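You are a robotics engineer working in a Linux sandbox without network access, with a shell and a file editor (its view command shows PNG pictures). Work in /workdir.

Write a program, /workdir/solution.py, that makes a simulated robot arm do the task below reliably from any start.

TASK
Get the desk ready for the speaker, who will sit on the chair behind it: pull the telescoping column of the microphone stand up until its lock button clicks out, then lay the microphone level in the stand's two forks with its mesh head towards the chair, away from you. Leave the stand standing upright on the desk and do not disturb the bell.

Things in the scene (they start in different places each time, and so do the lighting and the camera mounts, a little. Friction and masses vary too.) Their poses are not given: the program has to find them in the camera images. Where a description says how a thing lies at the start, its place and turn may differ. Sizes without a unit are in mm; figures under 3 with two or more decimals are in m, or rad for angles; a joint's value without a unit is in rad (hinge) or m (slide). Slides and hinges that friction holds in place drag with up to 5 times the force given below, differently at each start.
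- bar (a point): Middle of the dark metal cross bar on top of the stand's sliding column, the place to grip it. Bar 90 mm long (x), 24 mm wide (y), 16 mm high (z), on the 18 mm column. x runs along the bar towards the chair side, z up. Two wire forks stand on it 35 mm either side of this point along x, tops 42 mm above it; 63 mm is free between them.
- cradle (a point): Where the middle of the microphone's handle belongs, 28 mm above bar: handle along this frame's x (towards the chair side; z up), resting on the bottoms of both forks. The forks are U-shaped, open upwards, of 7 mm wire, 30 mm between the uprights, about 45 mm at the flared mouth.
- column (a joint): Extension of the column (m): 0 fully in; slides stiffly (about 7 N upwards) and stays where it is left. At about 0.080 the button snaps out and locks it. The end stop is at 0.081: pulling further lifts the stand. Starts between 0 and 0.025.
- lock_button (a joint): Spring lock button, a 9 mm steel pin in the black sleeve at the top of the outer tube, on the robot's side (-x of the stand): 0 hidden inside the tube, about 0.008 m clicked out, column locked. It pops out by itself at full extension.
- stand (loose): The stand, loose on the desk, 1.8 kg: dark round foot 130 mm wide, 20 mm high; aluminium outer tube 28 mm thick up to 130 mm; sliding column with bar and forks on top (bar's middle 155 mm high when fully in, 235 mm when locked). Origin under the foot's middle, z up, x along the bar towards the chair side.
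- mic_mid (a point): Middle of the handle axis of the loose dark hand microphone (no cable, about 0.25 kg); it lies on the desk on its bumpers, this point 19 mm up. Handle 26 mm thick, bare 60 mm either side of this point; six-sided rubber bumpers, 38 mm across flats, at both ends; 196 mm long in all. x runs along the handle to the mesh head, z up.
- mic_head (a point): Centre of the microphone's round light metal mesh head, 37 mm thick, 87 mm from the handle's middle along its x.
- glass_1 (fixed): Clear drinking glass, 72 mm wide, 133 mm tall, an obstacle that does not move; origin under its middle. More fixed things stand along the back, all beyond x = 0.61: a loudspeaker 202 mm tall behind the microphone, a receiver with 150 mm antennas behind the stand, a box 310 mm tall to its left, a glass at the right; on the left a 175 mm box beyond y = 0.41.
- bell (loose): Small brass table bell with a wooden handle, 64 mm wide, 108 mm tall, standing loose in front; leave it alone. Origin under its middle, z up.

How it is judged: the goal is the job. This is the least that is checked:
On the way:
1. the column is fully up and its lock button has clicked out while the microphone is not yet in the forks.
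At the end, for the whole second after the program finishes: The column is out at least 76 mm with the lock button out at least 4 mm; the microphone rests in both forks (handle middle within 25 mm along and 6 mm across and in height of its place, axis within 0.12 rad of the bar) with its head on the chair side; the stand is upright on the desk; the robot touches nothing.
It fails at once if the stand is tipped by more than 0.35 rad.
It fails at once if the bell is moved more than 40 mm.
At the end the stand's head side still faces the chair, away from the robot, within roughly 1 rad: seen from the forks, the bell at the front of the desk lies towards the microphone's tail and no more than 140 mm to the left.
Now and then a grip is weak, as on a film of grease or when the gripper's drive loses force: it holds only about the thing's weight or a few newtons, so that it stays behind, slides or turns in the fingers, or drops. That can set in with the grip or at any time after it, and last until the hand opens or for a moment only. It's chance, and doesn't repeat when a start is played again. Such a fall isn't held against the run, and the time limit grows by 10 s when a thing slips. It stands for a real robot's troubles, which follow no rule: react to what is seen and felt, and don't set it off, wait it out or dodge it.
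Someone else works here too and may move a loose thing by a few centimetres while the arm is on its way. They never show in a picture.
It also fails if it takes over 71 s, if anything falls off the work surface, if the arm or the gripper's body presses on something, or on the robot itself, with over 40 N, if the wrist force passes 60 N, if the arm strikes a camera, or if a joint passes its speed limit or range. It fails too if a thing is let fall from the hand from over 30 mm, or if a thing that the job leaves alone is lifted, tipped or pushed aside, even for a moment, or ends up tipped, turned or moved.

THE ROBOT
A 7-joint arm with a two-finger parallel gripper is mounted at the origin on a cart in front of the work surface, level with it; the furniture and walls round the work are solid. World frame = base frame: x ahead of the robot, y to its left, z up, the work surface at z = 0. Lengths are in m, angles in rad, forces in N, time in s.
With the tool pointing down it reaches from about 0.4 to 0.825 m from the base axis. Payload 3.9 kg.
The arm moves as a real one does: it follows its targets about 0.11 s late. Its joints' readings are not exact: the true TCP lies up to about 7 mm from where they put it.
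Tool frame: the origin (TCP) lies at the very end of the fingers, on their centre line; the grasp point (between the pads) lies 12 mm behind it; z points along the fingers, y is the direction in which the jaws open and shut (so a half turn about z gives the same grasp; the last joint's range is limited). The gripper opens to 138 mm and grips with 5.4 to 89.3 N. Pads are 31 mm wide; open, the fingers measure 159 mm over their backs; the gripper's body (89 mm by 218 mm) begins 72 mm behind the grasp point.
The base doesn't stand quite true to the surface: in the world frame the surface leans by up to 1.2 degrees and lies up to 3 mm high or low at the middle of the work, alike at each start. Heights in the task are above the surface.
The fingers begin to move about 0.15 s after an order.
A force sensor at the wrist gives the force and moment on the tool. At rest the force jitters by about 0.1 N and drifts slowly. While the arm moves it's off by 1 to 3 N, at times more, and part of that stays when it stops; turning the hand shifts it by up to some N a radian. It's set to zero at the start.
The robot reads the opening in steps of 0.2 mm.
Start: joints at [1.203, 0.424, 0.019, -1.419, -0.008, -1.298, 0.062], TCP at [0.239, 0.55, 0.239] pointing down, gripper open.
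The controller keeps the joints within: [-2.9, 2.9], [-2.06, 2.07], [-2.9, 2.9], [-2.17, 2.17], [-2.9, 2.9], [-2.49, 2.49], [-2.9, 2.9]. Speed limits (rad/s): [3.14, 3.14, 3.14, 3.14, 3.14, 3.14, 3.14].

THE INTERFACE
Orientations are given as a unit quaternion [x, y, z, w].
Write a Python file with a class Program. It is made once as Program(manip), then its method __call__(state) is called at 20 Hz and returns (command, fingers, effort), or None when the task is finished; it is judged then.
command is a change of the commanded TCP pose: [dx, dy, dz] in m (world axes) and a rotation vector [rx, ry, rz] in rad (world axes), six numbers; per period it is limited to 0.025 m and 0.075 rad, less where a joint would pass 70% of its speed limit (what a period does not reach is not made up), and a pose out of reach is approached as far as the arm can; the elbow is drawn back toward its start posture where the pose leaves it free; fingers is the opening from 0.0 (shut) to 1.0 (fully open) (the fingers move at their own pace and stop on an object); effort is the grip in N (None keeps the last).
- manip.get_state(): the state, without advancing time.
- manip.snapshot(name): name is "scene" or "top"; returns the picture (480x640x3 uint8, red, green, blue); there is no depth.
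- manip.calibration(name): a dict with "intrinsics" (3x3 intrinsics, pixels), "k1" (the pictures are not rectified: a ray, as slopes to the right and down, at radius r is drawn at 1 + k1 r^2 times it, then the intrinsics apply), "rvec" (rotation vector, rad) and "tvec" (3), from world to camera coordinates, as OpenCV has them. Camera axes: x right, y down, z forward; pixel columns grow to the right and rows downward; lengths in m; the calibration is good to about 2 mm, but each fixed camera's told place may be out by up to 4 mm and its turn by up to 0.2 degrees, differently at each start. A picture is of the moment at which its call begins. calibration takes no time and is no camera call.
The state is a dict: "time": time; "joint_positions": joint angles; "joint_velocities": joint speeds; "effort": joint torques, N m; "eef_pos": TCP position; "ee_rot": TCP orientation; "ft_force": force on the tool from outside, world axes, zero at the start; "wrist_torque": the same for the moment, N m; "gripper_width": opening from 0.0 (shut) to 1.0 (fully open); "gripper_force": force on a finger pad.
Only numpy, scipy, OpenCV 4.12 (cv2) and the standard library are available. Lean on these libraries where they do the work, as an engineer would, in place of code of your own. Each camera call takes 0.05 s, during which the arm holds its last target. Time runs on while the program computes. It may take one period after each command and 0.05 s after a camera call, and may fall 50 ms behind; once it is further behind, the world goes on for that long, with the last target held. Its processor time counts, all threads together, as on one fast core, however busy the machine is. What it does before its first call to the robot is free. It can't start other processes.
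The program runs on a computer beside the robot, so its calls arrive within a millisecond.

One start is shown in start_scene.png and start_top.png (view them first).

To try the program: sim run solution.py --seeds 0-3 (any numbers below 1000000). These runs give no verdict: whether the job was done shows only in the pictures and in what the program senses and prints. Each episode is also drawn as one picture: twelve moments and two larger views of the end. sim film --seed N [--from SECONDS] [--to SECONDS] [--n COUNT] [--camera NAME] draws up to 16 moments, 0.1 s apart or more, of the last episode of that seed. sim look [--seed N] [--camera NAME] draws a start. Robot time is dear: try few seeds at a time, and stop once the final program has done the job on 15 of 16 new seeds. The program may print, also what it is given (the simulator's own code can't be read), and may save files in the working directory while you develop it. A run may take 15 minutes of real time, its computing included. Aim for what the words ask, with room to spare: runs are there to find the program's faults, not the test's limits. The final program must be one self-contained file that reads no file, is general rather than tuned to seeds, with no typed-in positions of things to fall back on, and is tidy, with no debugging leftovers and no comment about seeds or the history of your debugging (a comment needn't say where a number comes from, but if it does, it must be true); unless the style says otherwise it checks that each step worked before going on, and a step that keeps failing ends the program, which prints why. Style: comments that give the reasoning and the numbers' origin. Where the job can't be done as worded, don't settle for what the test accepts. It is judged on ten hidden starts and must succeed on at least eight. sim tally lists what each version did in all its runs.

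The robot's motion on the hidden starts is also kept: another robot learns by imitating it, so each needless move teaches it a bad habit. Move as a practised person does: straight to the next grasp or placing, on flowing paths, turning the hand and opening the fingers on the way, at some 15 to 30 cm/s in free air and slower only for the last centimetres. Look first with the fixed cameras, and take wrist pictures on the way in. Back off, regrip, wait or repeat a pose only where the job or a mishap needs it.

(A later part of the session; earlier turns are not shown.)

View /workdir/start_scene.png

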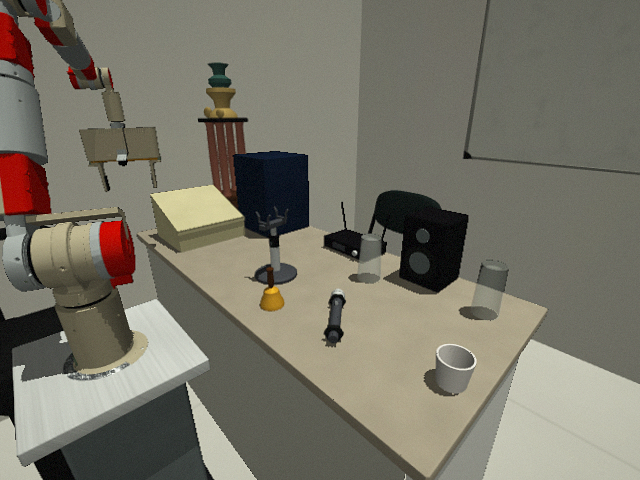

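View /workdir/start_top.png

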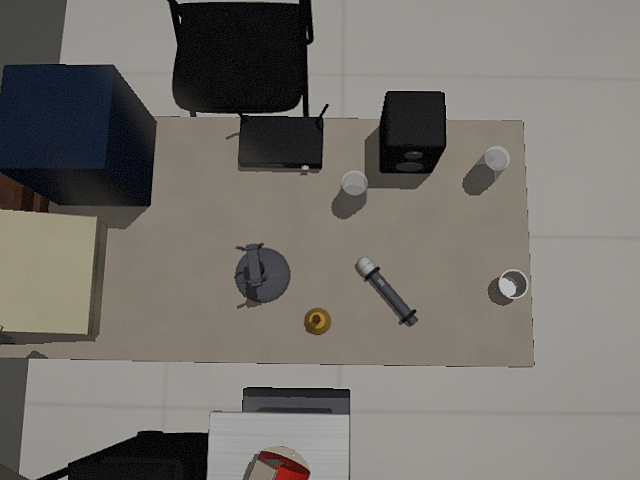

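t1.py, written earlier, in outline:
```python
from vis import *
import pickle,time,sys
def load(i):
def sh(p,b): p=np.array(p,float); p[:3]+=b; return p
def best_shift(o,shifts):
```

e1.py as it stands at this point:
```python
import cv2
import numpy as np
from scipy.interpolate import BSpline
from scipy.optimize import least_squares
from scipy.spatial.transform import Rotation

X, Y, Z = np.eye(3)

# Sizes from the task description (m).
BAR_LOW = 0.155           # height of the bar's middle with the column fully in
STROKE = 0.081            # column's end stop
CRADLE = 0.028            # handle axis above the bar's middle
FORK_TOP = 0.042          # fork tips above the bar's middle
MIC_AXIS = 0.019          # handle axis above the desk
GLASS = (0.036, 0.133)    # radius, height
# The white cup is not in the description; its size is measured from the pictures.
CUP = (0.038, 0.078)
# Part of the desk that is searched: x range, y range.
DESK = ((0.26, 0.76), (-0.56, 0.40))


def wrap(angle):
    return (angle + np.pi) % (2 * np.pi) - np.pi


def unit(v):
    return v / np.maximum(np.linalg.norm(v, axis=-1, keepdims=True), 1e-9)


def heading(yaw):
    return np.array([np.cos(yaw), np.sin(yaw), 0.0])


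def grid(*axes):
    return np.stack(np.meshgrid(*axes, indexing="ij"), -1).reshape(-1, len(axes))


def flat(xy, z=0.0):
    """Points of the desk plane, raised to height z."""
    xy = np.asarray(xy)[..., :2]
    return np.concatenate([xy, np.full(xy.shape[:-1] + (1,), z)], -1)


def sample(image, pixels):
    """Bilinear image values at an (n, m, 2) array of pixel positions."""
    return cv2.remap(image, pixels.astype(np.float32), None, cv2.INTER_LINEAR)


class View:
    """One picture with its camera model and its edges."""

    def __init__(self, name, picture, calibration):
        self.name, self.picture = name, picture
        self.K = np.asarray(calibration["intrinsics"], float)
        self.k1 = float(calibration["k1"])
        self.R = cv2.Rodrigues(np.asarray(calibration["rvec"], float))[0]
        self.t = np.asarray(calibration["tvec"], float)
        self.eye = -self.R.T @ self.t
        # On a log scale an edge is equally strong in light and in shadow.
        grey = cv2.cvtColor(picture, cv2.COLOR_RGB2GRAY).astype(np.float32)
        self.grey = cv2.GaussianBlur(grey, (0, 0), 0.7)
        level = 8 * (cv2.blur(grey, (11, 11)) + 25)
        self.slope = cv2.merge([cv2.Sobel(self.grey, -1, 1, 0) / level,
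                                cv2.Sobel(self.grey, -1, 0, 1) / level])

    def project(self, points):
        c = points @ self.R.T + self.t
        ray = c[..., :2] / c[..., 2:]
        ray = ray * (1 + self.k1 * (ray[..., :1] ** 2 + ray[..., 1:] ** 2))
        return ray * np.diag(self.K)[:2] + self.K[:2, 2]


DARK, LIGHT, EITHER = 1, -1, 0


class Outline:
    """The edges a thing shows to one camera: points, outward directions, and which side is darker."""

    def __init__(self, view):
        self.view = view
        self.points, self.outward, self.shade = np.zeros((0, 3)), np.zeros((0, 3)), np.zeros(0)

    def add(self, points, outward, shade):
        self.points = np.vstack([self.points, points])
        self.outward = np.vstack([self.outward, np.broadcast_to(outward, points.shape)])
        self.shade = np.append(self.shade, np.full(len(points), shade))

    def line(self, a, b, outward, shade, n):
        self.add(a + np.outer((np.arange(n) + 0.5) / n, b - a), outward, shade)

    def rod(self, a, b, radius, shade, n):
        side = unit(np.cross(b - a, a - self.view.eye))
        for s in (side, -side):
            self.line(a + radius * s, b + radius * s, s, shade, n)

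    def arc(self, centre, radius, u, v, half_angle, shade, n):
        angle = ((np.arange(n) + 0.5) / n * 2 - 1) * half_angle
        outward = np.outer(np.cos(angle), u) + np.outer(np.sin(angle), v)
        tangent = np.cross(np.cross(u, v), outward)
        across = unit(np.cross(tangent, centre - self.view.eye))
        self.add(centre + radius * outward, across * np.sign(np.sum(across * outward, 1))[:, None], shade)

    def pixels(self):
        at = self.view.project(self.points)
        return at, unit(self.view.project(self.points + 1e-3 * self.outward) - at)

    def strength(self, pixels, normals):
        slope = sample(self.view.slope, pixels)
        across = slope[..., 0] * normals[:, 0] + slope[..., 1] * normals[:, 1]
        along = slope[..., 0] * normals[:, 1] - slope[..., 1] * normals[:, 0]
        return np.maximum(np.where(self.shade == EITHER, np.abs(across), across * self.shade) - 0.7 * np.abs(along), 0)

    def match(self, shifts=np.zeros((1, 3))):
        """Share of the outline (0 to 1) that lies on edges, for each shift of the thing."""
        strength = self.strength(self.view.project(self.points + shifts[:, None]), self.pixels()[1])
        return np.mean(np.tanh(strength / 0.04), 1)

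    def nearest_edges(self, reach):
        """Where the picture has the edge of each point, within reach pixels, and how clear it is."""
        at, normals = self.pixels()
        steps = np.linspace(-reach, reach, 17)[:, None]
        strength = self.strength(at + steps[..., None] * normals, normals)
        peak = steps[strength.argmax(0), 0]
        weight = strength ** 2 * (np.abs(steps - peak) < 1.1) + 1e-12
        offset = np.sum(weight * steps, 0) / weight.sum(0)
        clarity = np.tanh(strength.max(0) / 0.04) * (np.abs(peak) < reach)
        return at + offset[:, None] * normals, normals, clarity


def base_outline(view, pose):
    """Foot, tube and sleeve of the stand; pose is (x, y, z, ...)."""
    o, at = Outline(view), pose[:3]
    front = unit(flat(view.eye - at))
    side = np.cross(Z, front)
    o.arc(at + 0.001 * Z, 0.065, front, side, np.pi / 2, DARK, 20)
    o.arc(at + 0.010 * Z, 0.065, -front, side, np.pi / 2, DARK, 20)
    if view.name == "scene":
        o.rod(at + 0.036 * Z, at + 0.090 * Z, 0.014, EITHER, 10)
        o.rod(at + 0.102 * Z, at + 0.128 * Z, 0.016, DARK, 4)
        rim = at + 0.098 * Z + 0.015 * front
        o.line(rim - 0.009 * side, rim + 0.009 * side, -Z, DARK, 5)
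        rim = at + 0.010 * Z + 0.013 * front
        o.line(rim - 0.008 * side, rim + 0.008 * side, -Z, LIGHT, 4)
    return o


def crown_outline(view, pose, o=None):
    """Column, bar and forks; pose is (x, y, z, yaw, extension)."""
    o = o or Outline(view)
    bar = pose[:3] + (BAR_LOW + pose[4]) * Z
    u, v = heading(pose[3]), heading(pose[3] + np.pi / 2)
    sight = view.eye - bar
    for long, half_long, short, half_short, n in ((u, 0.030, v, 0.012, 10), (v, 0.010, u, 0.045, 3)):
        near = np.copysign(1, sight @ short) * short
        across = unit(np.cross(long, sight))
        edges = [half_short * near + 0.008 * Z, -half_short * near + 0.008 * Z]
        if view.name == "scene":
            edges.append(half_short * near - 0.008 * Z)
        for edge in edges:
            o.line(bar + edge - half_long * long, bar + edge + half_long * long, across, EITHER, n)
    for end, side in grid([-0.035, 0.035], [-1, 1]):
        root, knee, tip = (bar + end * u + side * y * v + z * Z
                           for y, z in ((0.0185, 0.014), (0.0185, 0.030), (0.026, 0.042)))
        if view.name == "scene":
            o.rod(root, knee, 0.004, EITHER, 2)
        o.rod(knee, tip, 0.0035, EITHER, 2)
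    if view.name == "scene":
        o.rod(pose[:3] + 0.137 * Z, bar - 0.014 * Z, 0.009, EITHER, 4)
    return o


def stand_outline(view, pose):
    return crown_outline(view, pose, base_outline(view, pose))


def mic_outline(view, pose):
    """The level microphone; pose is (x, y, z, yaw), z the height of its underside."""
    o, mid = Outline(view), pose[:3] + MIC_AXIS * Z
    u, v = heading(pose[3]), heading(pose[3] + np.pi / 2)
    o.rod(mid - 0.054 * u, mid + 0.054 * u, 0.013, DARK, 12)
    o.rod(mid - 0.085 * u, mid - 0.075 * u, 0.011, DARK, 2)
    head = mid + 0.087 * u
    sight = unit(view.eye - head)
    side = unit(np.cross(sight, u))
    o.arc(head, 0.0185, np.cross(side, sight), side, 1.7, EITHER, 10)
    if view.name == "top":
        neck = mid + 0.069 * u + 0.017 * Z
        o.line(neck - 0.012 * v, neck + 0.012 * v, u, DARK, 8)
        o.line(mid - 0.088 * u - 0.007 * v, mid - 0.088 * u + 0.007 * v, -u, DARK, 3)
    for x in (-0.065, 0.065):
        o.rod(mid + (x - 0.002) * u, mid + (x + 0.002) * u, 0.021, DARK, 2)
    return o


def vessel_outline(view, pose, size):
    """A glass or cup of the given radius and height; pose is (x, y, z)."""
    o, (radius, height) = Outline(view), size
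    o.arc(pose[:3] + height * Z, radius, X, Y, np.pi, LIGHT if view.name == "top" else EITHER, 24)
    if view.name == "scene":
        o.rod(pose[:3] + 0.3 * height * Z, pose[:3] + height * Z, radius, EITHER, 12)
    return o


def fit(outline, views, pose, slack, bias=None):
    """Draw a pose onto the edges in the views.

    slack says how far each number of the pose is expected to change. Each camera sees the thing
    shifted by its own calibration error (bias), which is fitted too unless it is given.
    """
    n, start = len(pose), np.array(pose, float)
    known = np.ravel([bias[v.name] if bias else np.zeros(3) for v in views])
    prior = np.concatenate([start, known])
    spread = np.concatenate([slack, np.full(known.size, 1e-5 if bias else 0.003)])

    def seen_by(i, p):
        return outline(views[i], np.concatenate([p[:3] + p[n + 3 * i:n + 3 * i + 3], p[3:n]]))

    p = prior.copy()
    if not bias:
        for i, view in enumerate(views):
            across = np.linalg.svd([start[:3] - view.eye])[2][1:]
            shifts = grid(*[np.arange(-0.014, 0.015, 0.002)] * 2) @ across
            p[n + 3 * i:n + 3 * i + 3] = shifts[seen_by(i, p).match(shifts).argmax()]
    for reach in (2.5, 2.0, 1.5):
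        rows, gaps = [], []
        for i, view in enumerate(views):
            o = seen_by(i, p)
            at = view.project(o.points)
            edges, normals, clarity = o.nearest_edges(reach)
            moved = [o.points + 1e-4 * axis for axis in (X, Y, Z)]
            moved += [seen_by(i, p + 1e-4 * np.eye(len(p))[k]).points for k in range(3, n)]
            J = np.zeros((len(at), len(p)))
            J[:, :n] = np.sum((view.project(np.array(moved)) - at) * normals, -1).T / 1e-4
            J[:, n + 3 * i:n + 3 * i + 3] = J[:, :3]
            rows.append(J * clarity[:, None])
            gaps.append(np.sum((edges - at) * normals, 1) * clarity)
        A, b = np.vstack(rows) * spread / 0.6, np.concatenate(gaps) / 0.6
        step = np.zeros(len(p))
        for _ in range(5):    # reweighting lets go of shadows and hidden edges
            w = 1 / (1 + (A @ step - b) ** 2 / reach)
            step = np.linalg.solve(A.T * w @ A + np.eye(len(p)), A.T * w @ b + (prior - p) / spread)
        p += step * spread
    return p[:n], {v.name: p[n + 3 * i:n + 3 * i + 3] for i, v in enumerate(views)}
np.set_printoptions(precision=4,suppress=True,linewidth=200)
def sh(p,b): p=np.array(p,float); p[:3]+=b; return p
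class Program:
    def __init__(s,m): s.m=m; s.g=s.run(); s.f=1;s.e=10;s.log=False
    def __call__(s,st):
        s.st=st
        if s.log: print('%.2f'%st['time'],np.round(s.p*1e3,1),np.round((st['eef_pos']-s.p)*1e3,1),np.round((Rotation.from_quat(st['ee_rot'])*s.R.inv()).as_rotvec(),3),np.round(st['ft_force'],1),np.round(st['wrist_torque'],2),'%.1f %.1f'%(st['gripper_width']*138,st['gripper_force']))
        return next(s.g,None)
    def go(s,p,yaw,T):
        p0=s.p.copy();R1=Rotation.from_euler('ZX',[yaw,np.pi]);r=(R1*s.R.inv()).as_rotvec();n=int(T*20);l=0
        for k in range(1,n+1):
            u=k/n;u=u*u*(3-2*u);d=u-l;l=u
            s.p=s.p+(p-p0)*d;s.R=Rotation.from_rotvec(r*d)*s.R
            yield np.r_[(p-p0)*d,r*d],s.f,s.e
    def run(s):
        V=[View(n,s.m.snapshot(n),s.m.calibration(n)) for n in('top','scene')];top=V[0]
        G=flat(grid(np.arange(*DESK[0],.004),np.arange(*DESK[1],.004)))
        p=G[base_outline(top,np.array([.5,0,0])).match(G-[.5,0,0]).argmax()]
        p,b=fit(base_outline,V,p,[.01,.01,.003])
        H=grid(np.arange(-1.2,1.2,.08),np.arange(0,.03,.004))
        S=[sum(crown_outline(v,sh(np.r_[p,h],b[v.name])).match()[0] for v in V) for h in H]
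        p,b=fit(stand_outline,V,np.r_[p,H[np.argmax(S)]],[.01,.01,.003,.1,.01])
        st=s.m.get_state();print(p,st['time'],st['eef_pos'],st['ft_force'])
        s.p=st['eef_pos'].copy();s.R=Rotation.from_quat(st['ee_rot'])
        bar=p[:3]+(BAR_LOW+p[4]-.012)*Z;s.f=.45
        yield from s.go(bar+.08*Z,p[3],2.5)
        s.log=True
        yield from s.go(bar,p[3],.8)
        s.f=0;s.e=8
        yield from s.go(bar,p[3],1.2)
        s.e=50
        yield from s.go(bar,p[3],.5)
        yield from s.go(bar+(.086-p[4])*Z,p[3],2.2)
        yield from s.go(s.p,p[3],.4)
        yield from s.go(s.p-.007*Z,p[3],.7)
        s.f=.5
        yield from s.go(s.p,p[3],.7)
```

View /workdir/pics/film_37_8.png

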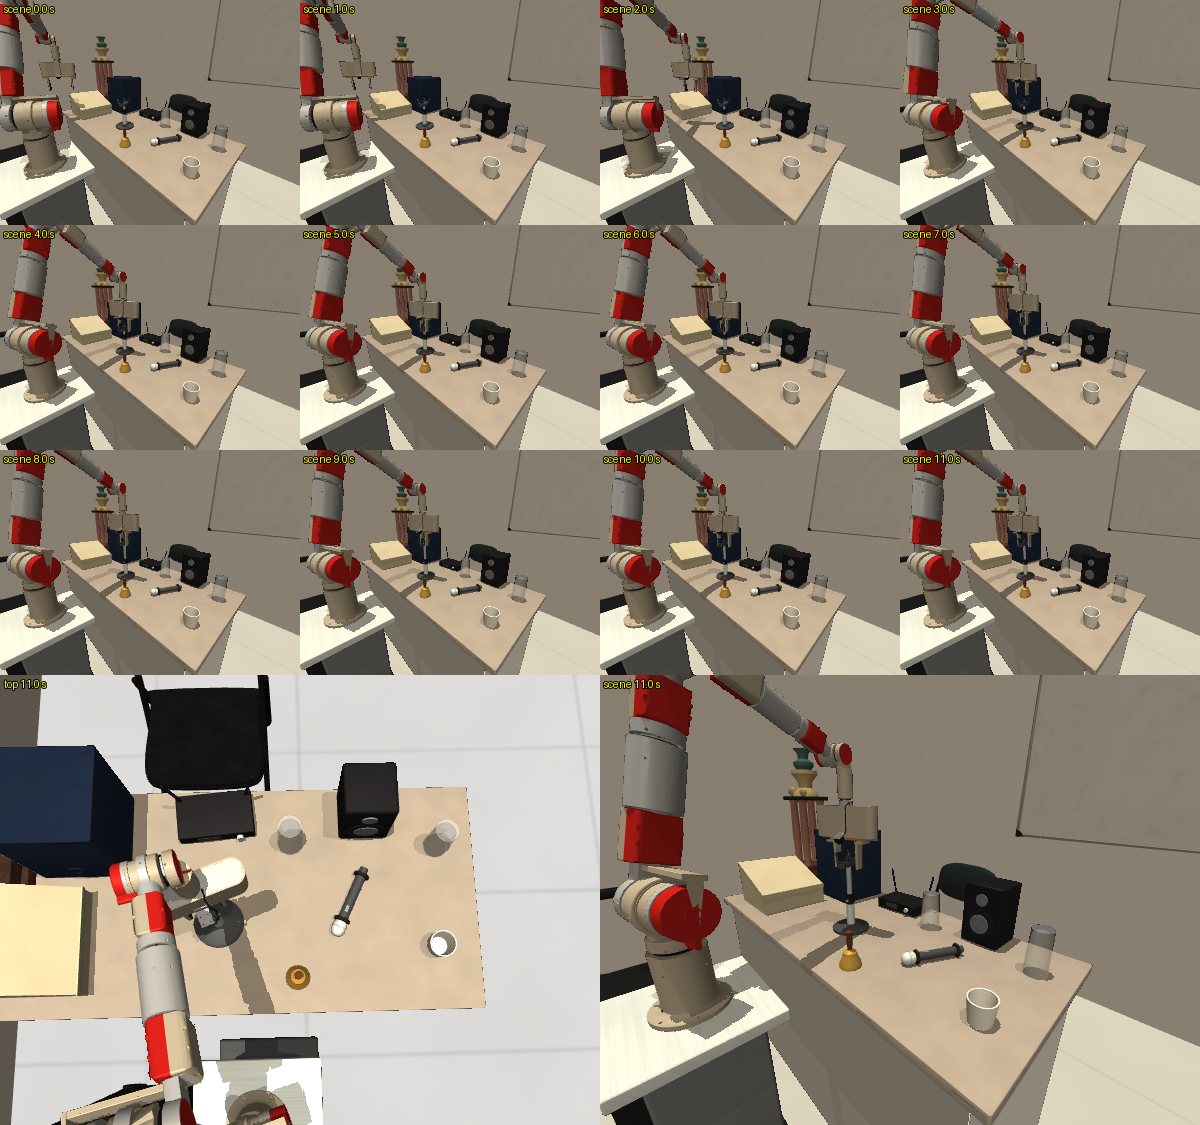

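```bash
cd /workdir; python3 - <<'E'
s=open('e1.py').read()
a=s.index("class Program");b=s.index("    def run(s)")
s=s[:a]+'''class Program:
    def __init__(s,m): s.m=m; s.g=s.run(); s.f=1;s.e=10;s.L=[];s.H=[];s.I=np.zeros(3);s.c=np.zeros(3);s.ef=np.zeros(3)
    def __call__(s,st):
        s.st=st
        r=next(s.g,None)
        if r is None:
            import pickle,glob;pickle.dump((np.array(s.L),s.m.snapshot('scene')),open('/workdir/data/e_%d.pkl'%len(glob.glob('/workdir/data/e_*')),'wb'));return
        st=s.m.get_state()
        s.H.append(np.r_[st['time'],s.p]);H=np.array(s.H[-10:])
        err=np.array([np.interp(st['time']-.15,H[:,0],H[:,k]) for k in(1,2,3)])-st['eef_pos']
        s.ef+=.5*(err-s.ef);s.I+=.1*err;c=s.I+.6*s.ef
        r[0][:3]+=c-s.c;s.c=c
        s.L.append(np.r_[st['time'],s.p,st['eef_pos'],err,c,st['ft_force']])
        return r
'''+s[s.index("    def go(s"):]
s=s.replace("bar,p[3],1.2","bar,p[3],.6").replace("bar,p[3],.5","bar,p[3],.2").replace("s.p-.007*Z","s.p-.008*Z")
open('e2.py','w').write(s)
E
sim run e2.py --seeds 0-4; python3 -c "import matplotlib" ; cat > plot.py <<'E'
import numpy as np,cv2
def plot(t,Y,lo,hi,title,w=500,h=230):
    im=np.full((h,w,3),255,np.uint8);fx=lambda t_:(t_-t[0])/(t[-1]-t[0])*(w-1);fy=lambda y:(hi-y)/(hi-lo)*(h-1)
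    for g in np.linspace(lo,hi,9): cv2.line(im,(0,int(fy(g))),(w,int(fy(g))),(220,)*3);cv2.putText(im,'%g'%g,(0,int(fy(g))),0,.35,(0,0,0))
    for g in range(int(t[0])+1,int(t[-1])+1): cv2.line(im,(int(fx(g)),0),(int(fx(g)),h),(220,)*3);cv2.putText(im,str(g),(int(fx(g)),h-3),0,.35,(0,0,0))
    for y,c in zip(np.atleast_2d(Y.T),[(0,0,255),(0,160,0),(255,0,0),(0,0,0)]): cv2.polylines(im,[np.c_[fx(t),fy(y)].astype(np.int32)],False,c,1,cv2.LINE_AA)
    cv2.putText(im,title,(40,14),0,.5,(0,0,0));cv2.rectangle(im,(0,0),(w-1,h-1),(0,0,0));return im
E
python3 - <<'E'
from plot import *
import pickle
R=[]
for i in range(5):
    L,im=pickle.load(open(f'/workdir/data/e_{i}.pkl','rb'))
    R.append(np.hstack([plot(L[:,0],L[:,7:10]*1e3,-8,8,'err mm',600),plot(L[:,0],L[:,13:16],-25,15,'F',600),im[110:340,180:400,::-1]]))
cv2.imwrite('/workdir/pics/z.png',np.vstack(R))
E
```

View /workdir/pics/z.png

```text
seed 0: ran (10.09 s, 0.54 s of it while the program computed)
  peaks (forces smoothed over 0.04 s; joint_speed as a share of its limit): {'wrist_N': 18.63, 'joint_speed': 0.18}
  printed:
    [ 0.6267  0.1055 -0.0008 -0.5889  0.0271] 0.6417 [0.2374 0.5524 0.2322] [ 0.1119  0.1995 -0.5001]
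seed 1: ran (10.11 s, 0.56 s of it while the program computed)
  peaks (forces smoothed over 0.04 s; joint_speed as a share of its limit): {'wrist_N': 19.83, 'joint_speed': 0.19}
  printed:
    [ 0.5879  0.1644 -0.003   0.5381  0.0131] 0.6583 [0.2374 0.5524 0.2322] [ 0.3956  0.2372 -0.5869]
seed 2: ran (10.11 s, 0.56 s of it while the program computed)
  peaks (forces smoothed over 0.04 s; joint_speed as a share of its limit): {'wrist_N': 18.47, 'joint_speed': 0.15}
  printed:
    [ 0.5725  0.1891 -0.0001 -0.4833  0.0135] 0.6583 [0.2374 0.5524 0.2322] [ 0.4232  0.1743 -0.4902]
seed 3: ran (10.11 s, 0.56 s of it while the program computed)
  peaks (forces smoothed over 0.04 s; joint_speed as a share of its limit): {'wrist_N': 21.2, 'joint_speed': 0.22}
  printed:
    [ 0.6132  0.0229 -0.003   0.1169  0.012 ] 0.6583 [0.2374 0.5524 0.2322] [ 0.2376  0.0743 -0.4609]
seed 4: ran (10.03 s, 0.48 s of it while the program computed)
  peaks (forces smoothed over 0.04 s; joint_speed as a share of its limit): {'wrist_N': 21.22, 'joint_speed': 0.2}
  printed:
    [ 0.62    0.0776 -0.0025 -0.4798  0.0137] 0.5833 [0.2374 0.5524 0.2323] [ 0.3627  0.1275 -0.2205]
seed 0 drawn, picture: /workdir/pics/film_42_0.png
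seed 1 drawn, picture: /workdir/pics/film_42_1.png
seed 2 drawn, picture: /workdir/pics/film_42_2.png
seed 3 drawn, picture: /workdir/pics/film_42_3.png
seed 4 drawn, picture: /workdir/pics/film_42_4.png
5 run
Traceback (most recent call last):
  File "<string>", line 1, in <module>
    import matplotlib
ModuleNotFoundError: No module named 'matplotlib'
```

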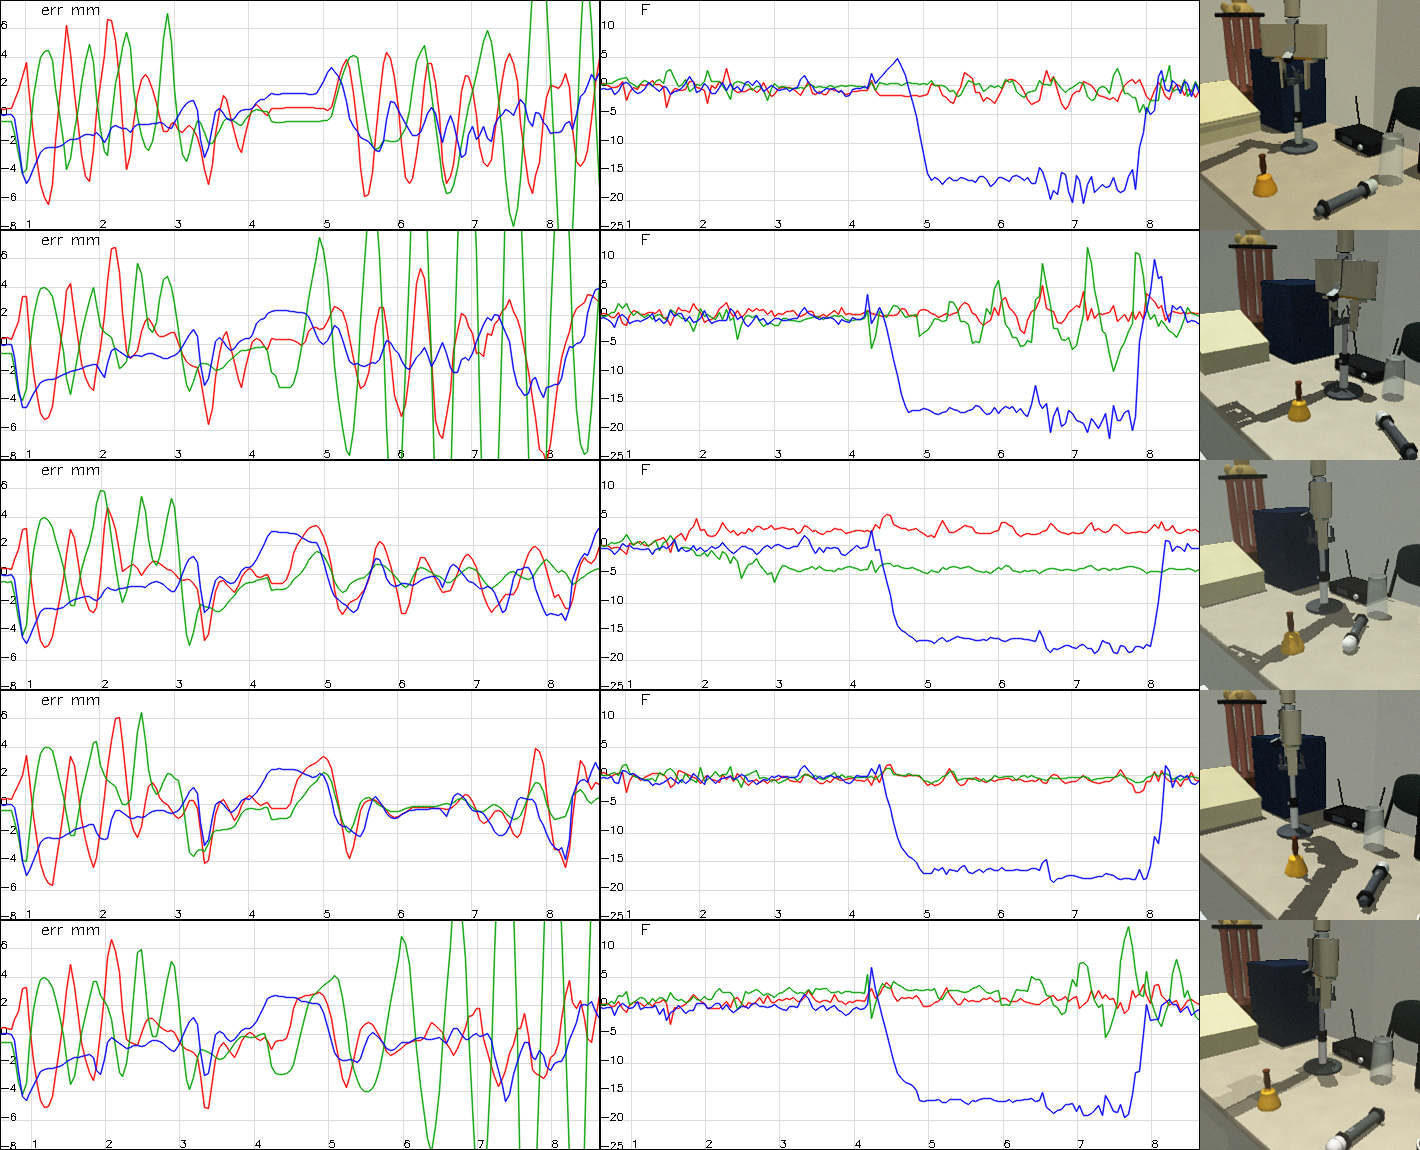

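```bash
cd /workdir; python3 - <<'E'
s=open('e1.py').read()
s=s[:s.index("    def run(s)")].replace("        s.st=st\n","        s.st=st;L.append(np.r_[st['time'],st['joint_positions'],st['eef_pos'],st['ee_rot'],s.p,s.R.as_quat()])\n").replace("s.log=False","s.log=False;s.p=np.array([.239,.55,.239]);s.R=Rotation.from_euler('ZX',[1.16,np.pi])")+'''    def run(s):
        import pickle
        s.f=.45;P=[]
        for p,y,T in (([.55,.1,.38],0,2.5),([.45,-.3,.25],1.7,2.5),([.45,-.3,.2],2.25,1),([.45,-.3,.2],2.6,1)):
            yield from s.go(np.array(p),y,T)
            yield from s.go(np.array(p),y,.3)
            st=s.st;print(st['joint_positions'],st['eef_pos']-s.p,(Rotation.from_quat(st['ee_rot'])*s.R.inv()).as_rotvec())
            P.append((st,[(n,s.m.snapshot(n),s.m.calibration(n)) for n in('top','scene')]))
        pickle.dump((np.array(L),P),open('/workdir/data/kin.pkl','wb'))
L=[]
'''
open('e3.py','w').write(s)
E
sim run e3.py --seeds 8; python3 - <<'E'
import pickle,numpy as np
from scipy.spatial.transform import Rotation as R
L,P=pickle.load(open('/workdir/data/kin.pkl','rb'))
q=L[:,1:8];Z=np.array([0,0,1.])
r=lambda a,x:R.from_euler(a,x)
R2=r('z',q[:,0])*r('y',q[:,1]);R4=R2*r('z',q[:,2])*r('y',-q[:,3]);T=R.from_quat(L[:,11:15])
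A=np.stack([np.tile(Z,(len(q),1)),R2.apply(Z),R4.apply(Z),T.apply(Z)],-1).reshape(-1,4)
x=np.linalg.lstsq(A,L[:,8:11].ravel(),rcond=None)[0];print(x,np.std(A@x-L[:,8:11].ravel()))
R7=R4*r('z',q[:,4])*r('y',-q[:,5])*r('z',q[:,6]);print((R7.inv()*T).as_rotvec()[::30])
from plot import *
e=L[3:,8:11]-L[1:-2,15:18]
cv2.imwrite('/workdir/pics/z.png',np.vstack([plot(L[3:,0],e*1e3,-8,8,'err',1280),np.hstack([P[1][1][0][1],P[1][1][1][1]])[...,::-1],np.hstack([P[3][1][0][1],P[3][1][1][1]])[...,::-1]]))
E
```

View /workdir/pics/z.png

```text
seed 8: ran (9.9 s)
  peaks (forces smoothed over 0.04 s; joint_speed as a share of its limit): {'wrist_N': 2.33, 'joint_speed': 0.48}
  printed:
    [ 0.3963  0.3504 -0.2397 -1.2003  0.0832 -1.6015  0.1727] [-0.0003  0.0006 -0.0011] [0.0013 0.0017 0.0005]
    [-0.4672  0.3182 -0.0795 -1.5484  0.0264 -1.2728 -2.2548] [0.0009 0.0001 0.0012] [-0.0013 -0.0029  0.0044]
    [-0.5415  0.3392  0.0197 -1.6483 -0.0072 -1.154  -2.771 ] [ 0.0002  0.0002 -0.0003] [-0.0002 -0.0002  0.001 ]
    [-1.0912  0.2998  0.7284 -1.7621 -0.2143 -1.1635 -2.8948] [-0.001  -0.0014 -0.0024] [ 0.0021  0.0015 -0.0041]
seed 8 drawn, picture: /workdir/pics/film_43_8.png
1 run
[-1.91989237  0.44651784  0.42019068 -1.86757485] 0.017543592079860386
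[[ 1.68943630e-16 -4.90481508e-17  3.14159265e+00]
 [ 4.63232535e-17  6.81224316e-17  3.14159265e+00]
 [ 5.32632262e-16 -4.00219286e-17  3.14159265e+00]
 [ 1.63493836e-17  1.15808134e-16  3.14159265e+00]
 [ 5.48385574e-17 -1.77118322e-16  3.14159265e+00]
 [ 1.63493836e-16  4.08734590e-17  3.14159265e+00]]
```

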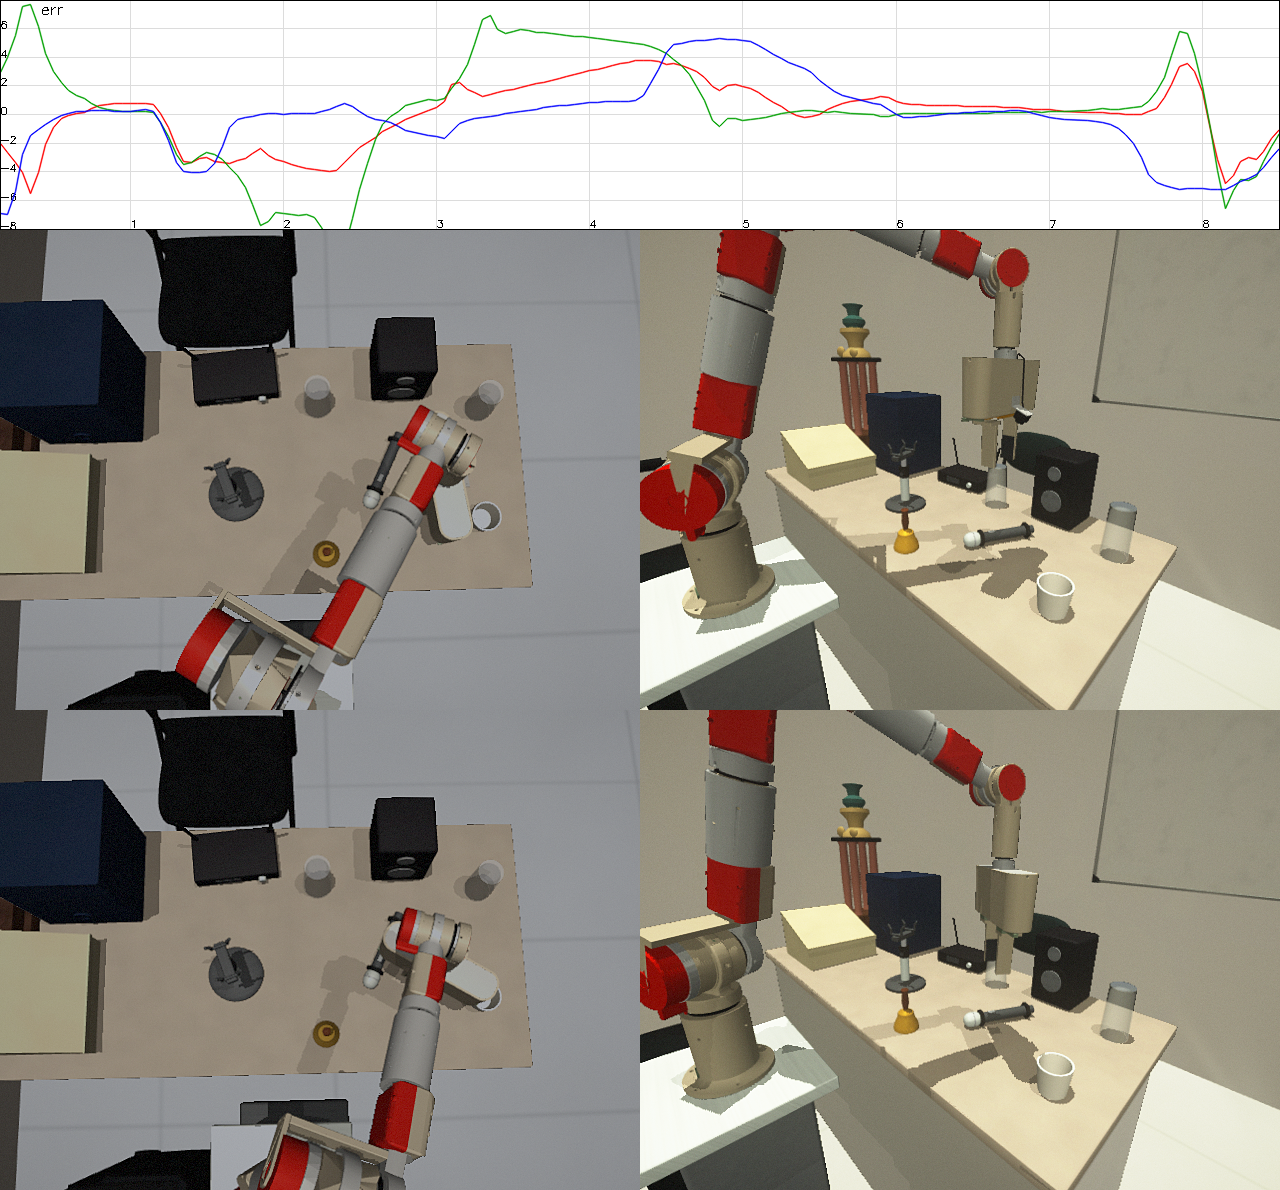

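```bash
cd /workdir; export OMP_NUM_THREADS=1; python3 - <<'E'
import pickle,numpy as np
from t1 import *
np.set_printoptions(precision=3,suppress=True,linewidth=200)
R=Rotation
L,P=pickle.load(open('/workdir/data/kin.pkl','rb'))
q=L[:,1:8]
r=lambda a,x:R.from_euler(a,x)
R1=r('z',q[:,0]);R2=R1*r('y',q[:,1]);R3=R2*r('z',q[:,2]);R4=R3*r('y',-q[:,3]);T=R.from_quat(L[:,11:15])
A=np.stack([np.tile(Z,(len(q),1)),R1.apply(X),R1.apply(Y),R3.apply(X),R3.apply(Y),R3.apply(Z),R4.apply(X),R4.apply(Z),T.apply(Z)],-1).reshape(-1,9)
x=np.linalg.lstsq(A,L[:,8:11].ravel(),rcond=None)[0];print(x,np.std(A@x-L[:,8:11].ravel()))
from scipy.ndimage import maximum_filter
G=flat(grid(np.arange(.26,.86,.004),np.arange(-.62,.4,.004)));c=np.array([.55,-.25,0])
ims=[]
for i in range(36):
    V=load(i);out=[]
    for size in (GLASS,CUP):
        s=vessel_outline(V[0],c,size).match((G-c)[:20000]);s=np.r_[s,vessel_outline(V[0],c,size).match((G-c)[20000:])].reshape(150,-1)
        k=np.flatnonzero(s==maximum_filter(s,15));k=k[np.argsort(-s.ravel()[k])[:5]]
        f=lambda v,p:vessel_outline(v,p,size)
        for j in k:
            p,b=fit(f,V,G[j],[.01,.01,.002]);sc=[f(v,sh(p,b[v.name])).match()[0] for v in V]
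            out.append((sum(sc),'G' if size==GLASS else 'C',p[:2],np.array(sc),[draw(v,f(v,sh(p,b[v.name])),40) for v in V]))
    out.sort(key=lambda o:-o[0]);print(i,*['%s(%.2f %.2f) %.2f %.2f|'%(o[1],*o[2],*o[3]) for o in out[:6]])
    if i<2: ims+=[np.hstack([o[4][k] for o in out[:4]]) for k in (0,1)]
cv2.imwrite('pics/z.png',np.vstack(ims)[...,::-1])
E
```

View /workdir/pics/z.png

```text
[ 0.179  0.001  0.067  0.015 -0.1    0.5    0.002  0.392  0.284] 0.0010165034889561017
0 C(0.87 0.30) 0.43 0.64| C(0.77 -0.03) 0.39 0.62| G(0.85 0.28) 0.45 0.52| C(0.69 0.15) 0.52 0.44| G(0.70 -0.29) 0.32 0.58| C(0.47 -0.50) 0.47 0.41|
1 G(0.83 -0.00) 0.50 0.44| C(0.85 0.01) 0.50 0.42| C(0.38 -0.47) 0.44 0.45| C(0.84 -0.04) 0.38 0.40| G(0.84 0.28) 0.41 0.31| G(0.78 -0.27) 0.35 0.36|
2 G(0.85 0.29) 0.51 0.52| C(0.68 0.11) 0.38 0.53| C(0.62 0.23) 0.38 0.50| G(0.84 0.00) 0.49 0.35| C(0.43 -0.48) 0.40 0.41| C(0.80 -0.28) 0.45 0.31|
3 C(0.80 0.21) 0.37 0.68| G(0.84 0.28) 0.50 0.48| G(0.66 0.07) 0.43 0.55| C(0.81 0.26) 0.34 0.60| C(0.67 0.08) 0.37 0.56| C(0.42 -0.50) 0.46 0.44|
4 C(0.85 0.00) 0.60 0.75| C(0.67 0.10) 0.42 0.67| G(0.83 -0.01) 0.61 0.26| C(0.66 0.01) 0.37 0.48| C(0.78 -0.27) 0.42 0.42| G(0.66 0.09) 0.38 0.46|
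5 C(0.79 -0.27) 0.53 0.54| G(0.46 0.13) 0.46 0.51| G(0.78 -0.27) 0.51 0.38| C(0.39 -0.52) 0.39 0.41| C(0.87 0.30) 0.42 0.31| G(0.77 0.19) 0.41 0.31|
6 C(0.81 0.10) 0.57 0.73| G(0.55 0.26) 0.45 0.47| C(0.60 0.12) 0.38 0.53| C(0.39 -0.48) 0.39 0.42| C(0.56 0.27) 0.35 0.43| G(0.78 0.10) 0.55 0.22|
7 G(0.83 0.00) 0.49 0.41| G(0.76 -0.16) 0.38 0.51| C(0.79 -0.27) 0.45 0.42| C(0.79 -0.17) 0.42 0.44| C(0.86 -0.00) 0.39 0.47| C(0.49 -0.50) 0.45 0.41|
8 C(0.87 0.30) 0.49 0.62| C(0.80 0.23) 0.50 0.48| G(0.71 -0.28) 0.41 0.52| G(0.84 0.28) 0.40 0.52| G(0.77 0.22) 0.50 0.29| C(0.74 -0.29) 0.43 0.36|
9 C(0.81 -0.00) 0.41 0.76| C(0.79 -0.27) 0.41 0.51| G(0.85 0.29) 0.46 0.43| G(0.78 -0.27) 0.46 0.42| C(0.46 -0.48) 0.44 0.43| G(0.65 0.16) 0.43 0.39|
10 C(0.81 0.04) 0.55 0.71| C(0.46 -0.51) 0.50 0.41| C(0.79 -0.27) 0.39 0.44| C(0.80 0.18) 0.49 0.26| G(0.45 -0.49) 0.53 0.21| C(0.80 0.09) 0.41 0.32|
11 C(0.79 -0.01) 0.51 0.64| C(0.86 0.30) 0.43 0.60| G(0.84 0.28) 0.36 0.54| G(0.77 -0.02) 0.48 0.39| C(0.46 -0.46) 0.46 0.41| C(0.80 0.03) 0.38 0.39|
12 C(0.81 -0.01) 0.39 0.70| C(0.85 0.01) 0.34 0.62| C(0.41 0.23) 0.41 0.51| C(0.79 -0.27) 0.43 0.47| G(0.79 -0.02) 0.36 0.53| C(0.45 -0.52) 0.44 0.45|
13 C(0.87 0.30) 0.44 0.61| G(0.85 0.28) 0.43 0.57| G(0.63 0.25) 0.47 0.48| C(0.64 0.26) 0.45 0.47| C(0.41 -0.53) 0.42 0.45| G(0.84 -0.08) 0.38 0.42|
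14 C(0.85 0.01) 0.32 0.65| C(0.43 -0.48) 0.46 0.48| C(0.73 -0.27) 0.35 0.57| G(0.71 -0.27) 0.39 0.52| C(0.79 -0.26) 0.44 0.41| C(0.87 0.30) 0.46 0.31|
15 C(0.82 0.00) 0.33 0.61| C(0.80 -0.27) 0.36 0.45| G(0.81 -0.01) 0.34 0.46| G(0.78 -0.27) 0.33 0.45| G(0.85 0.28) 0.37 0.31| C(0.87 0.30) 0.35 0.31|
16 C(0.65 0.16) 0.46 0.51| G(0.63 0.25) 0.50 0.44| G(0.75 0.26) 0.46 0.45| C(0.78 -0.27) 0.45 0.47| C(0.64 0.27) 0.49 0.39| G(0.77 -0.27) 0.46 0.41|
17 C(0.81 -0.01) 0.43 0.71| C(0.65 0.09) 0.42 0.64| G(0.63 0.08) 0.42 0.61| G(0.79 -0.02) 0.43 0.55| C(0.78 0.26) 0.43 0.50| G(0.84 0.28) 0.45 0.42|
18 C(0.71 -0.29) 0.37 0.68| C(0.40 -0.53) 0.45 0.40| C(0.87 0.30) 0.40 0.35| G(0.84 0.00) 0.35 0.39| G(0.85 0.28) 0.39 0.29| G(0.58 0.11) 0.37 0.31|
19 C(0.73 -0.27) 0.33 0.71| G(0.85 0.29) 0.48 0.41| C(0.46 0.23) 0.44 0.44| C(0.79 -0.26) 0.42 0.46| C(0.41 -0.49) 0.43 0.43| G(0.44 0.22) 0.43 0.40|
20 C(0.81 -0.01) 0.66 0.55| G(0.79 -0.02) 0.65 0.40| G(0.84 -0.00) 0.39 0.59| C(0.44 -0.52) 0.49 0.46| G(0.85 0.28) 0.38 0.53| C(0.72 -0.07) 0.33 0.54|
21 C(0.82 -0.03) 0.35 0.82| G(0.66 -0.15) 0.43 0.70| C(0.45 -0.52) 0.42 0.45| C(0.67 -0.14) 0.43 0.36| G(0.85 0.29) 0.46 0.31| G(0.79 0.10) 0.41 0.28|
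22 C(0.79 0.05) 0.43 0.70| G(0.71 -0.28) 0.39 0.49| C(0.47 -0.47) 0.38 0.45| C(0.78 -0.27) 0.41 0.39| G(0.70 0.23) 0.41 0.37| C(0.71 0.24) 0.42 0.35|
23 C(0.44 -0.48) 0.60 0.47| G(0.85 0.28) 0.47 0.51| C(0.80 0.06) 0.44 0.46| C(0.79 -0.27) 0.43 0.44| G(0.70 -0.10) 0.44 0.40| G(0.43 -0.46) 0.65 0.18|
24 C(0.78 -0.26) 0.41 0.51| C(0.67 0.05) 0.41 0.51| G(0.82 0.28) 0.45 0.47| G(0.78 0.15) 0.52 0.35| C(0.85 0.31) 0.33 0.52| G(0.65 0.04) 0.51 0.30|
25 C(0.38 -0.54) 0.46 0.41| G(0.84 -0.19) 0.32 0.49| C(0.63 0.08) 0.34 0.39| G(0.77 0.10) 0.44 0.28| C(0.79 0.11) 0.44 0.26| G(0.84 0.28) 0.39 0.31|
26 C(0.86 -0.00) 0.38 0.80| G(0.84 0.28) 0.49 0.50| C(0.86 0.30) 0.46 0.46| C(0.81 0.25) 0.41 0.49| G(0.79 0.23) 0.41 0.49| C(0.42 -0.50) 0.43 0.42|
27 C(0.80 0.08) 0.49 0.53| G(0.78 0.06) 0.49 0.51| C(0.64 -0.23) 0.46 0.49| C(0.40 -0.46) 0.44 0.45| G(0.63 -0.23) 0.44 0.40| C(0.80 -0.26) 0.42 0.39|
28 C(0.43 -0.52) 0.44 0.43| C(0.79 -0.26) 0.44 0.37| C(0.57 0.09) 0.36 0.43| C(0.79 0.10) 0.47 0.31| G(0.83 -0.00) 0.36 0.41| G(0.77 0.09) 0.48 0.27|
29 C(0.79 -0.27) 0.50 0.61| C(0.73 -0.27) 0.36 0.72| G(0.76 -0.26) 0.50 0.56| C(0.86 0.30) 0.39 0.62| G(0.84 0.28) 0.46 0.54| C(0.42 -0.47) 0.42 0.38|
30 C(0.83 0.03) 0.38 0.67| G(0.84 0.28) 0.41 0.56| C(0.86 0.29) 0.32 0.63| G(0.78 0.21) 0.38 0.51| C(0.79 -0.27) 0.40 0.48| C(0.42 -0.51) 0.48 0.37|
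31 C(0.81 0.24) 0.57 0.54| G(0.79 0.22) 0.58 0.46| C(0.46 -0.51) 0.46 0.47| G(0.85 0.28) 0.38 0.53| C(0.72 -0.03) 0.32 0.54| C(0.80 -0.27) 0.48 0.37|
32 C(0.73 -0.27) 0.38 0.76| C(0.79 -0.26) 0.39 0.54| G(0.78 -0.26) 0.43 0.43| G(0.77 0.23) 0.44 0.37| C(0.85 0.19) 0.40 0.35| G(0.85 0.29) 0.41 0.34|
33 C(0.66 -0.23) 0.48 0.67| G(0.64 -0.23) 0.45 0.69| C(0.71 -0.29) 0.35 0.57| C(0.79 -0.27) 0.42 0.45| C(0.69 -0.17) 0.36 0.46| G(0.84 -0.19) 0.38 0.44|
34 G(0.84 0.28) 0.45 0.61| C(0.86 0.29) 0.46 0.59| G(0.79 0.21) 0.33 0.56| C(0.48 -0.52) 0.40 0.44| C(0.81 0.22) 0.30 0.53| C(0.84 -0.19) 0.31 0.49|
35 G(0.71 -0.14) 0.38 0.63| C(0.85 -0.00) 0.35 0.49| C(0.43 -0.49) 0.42 0.41| G(0.78 0.11) 0.47 0.28| G(0.79 -0.07) 0.35 0.34| G(0.84 0.29) 0.40 0.29|
```

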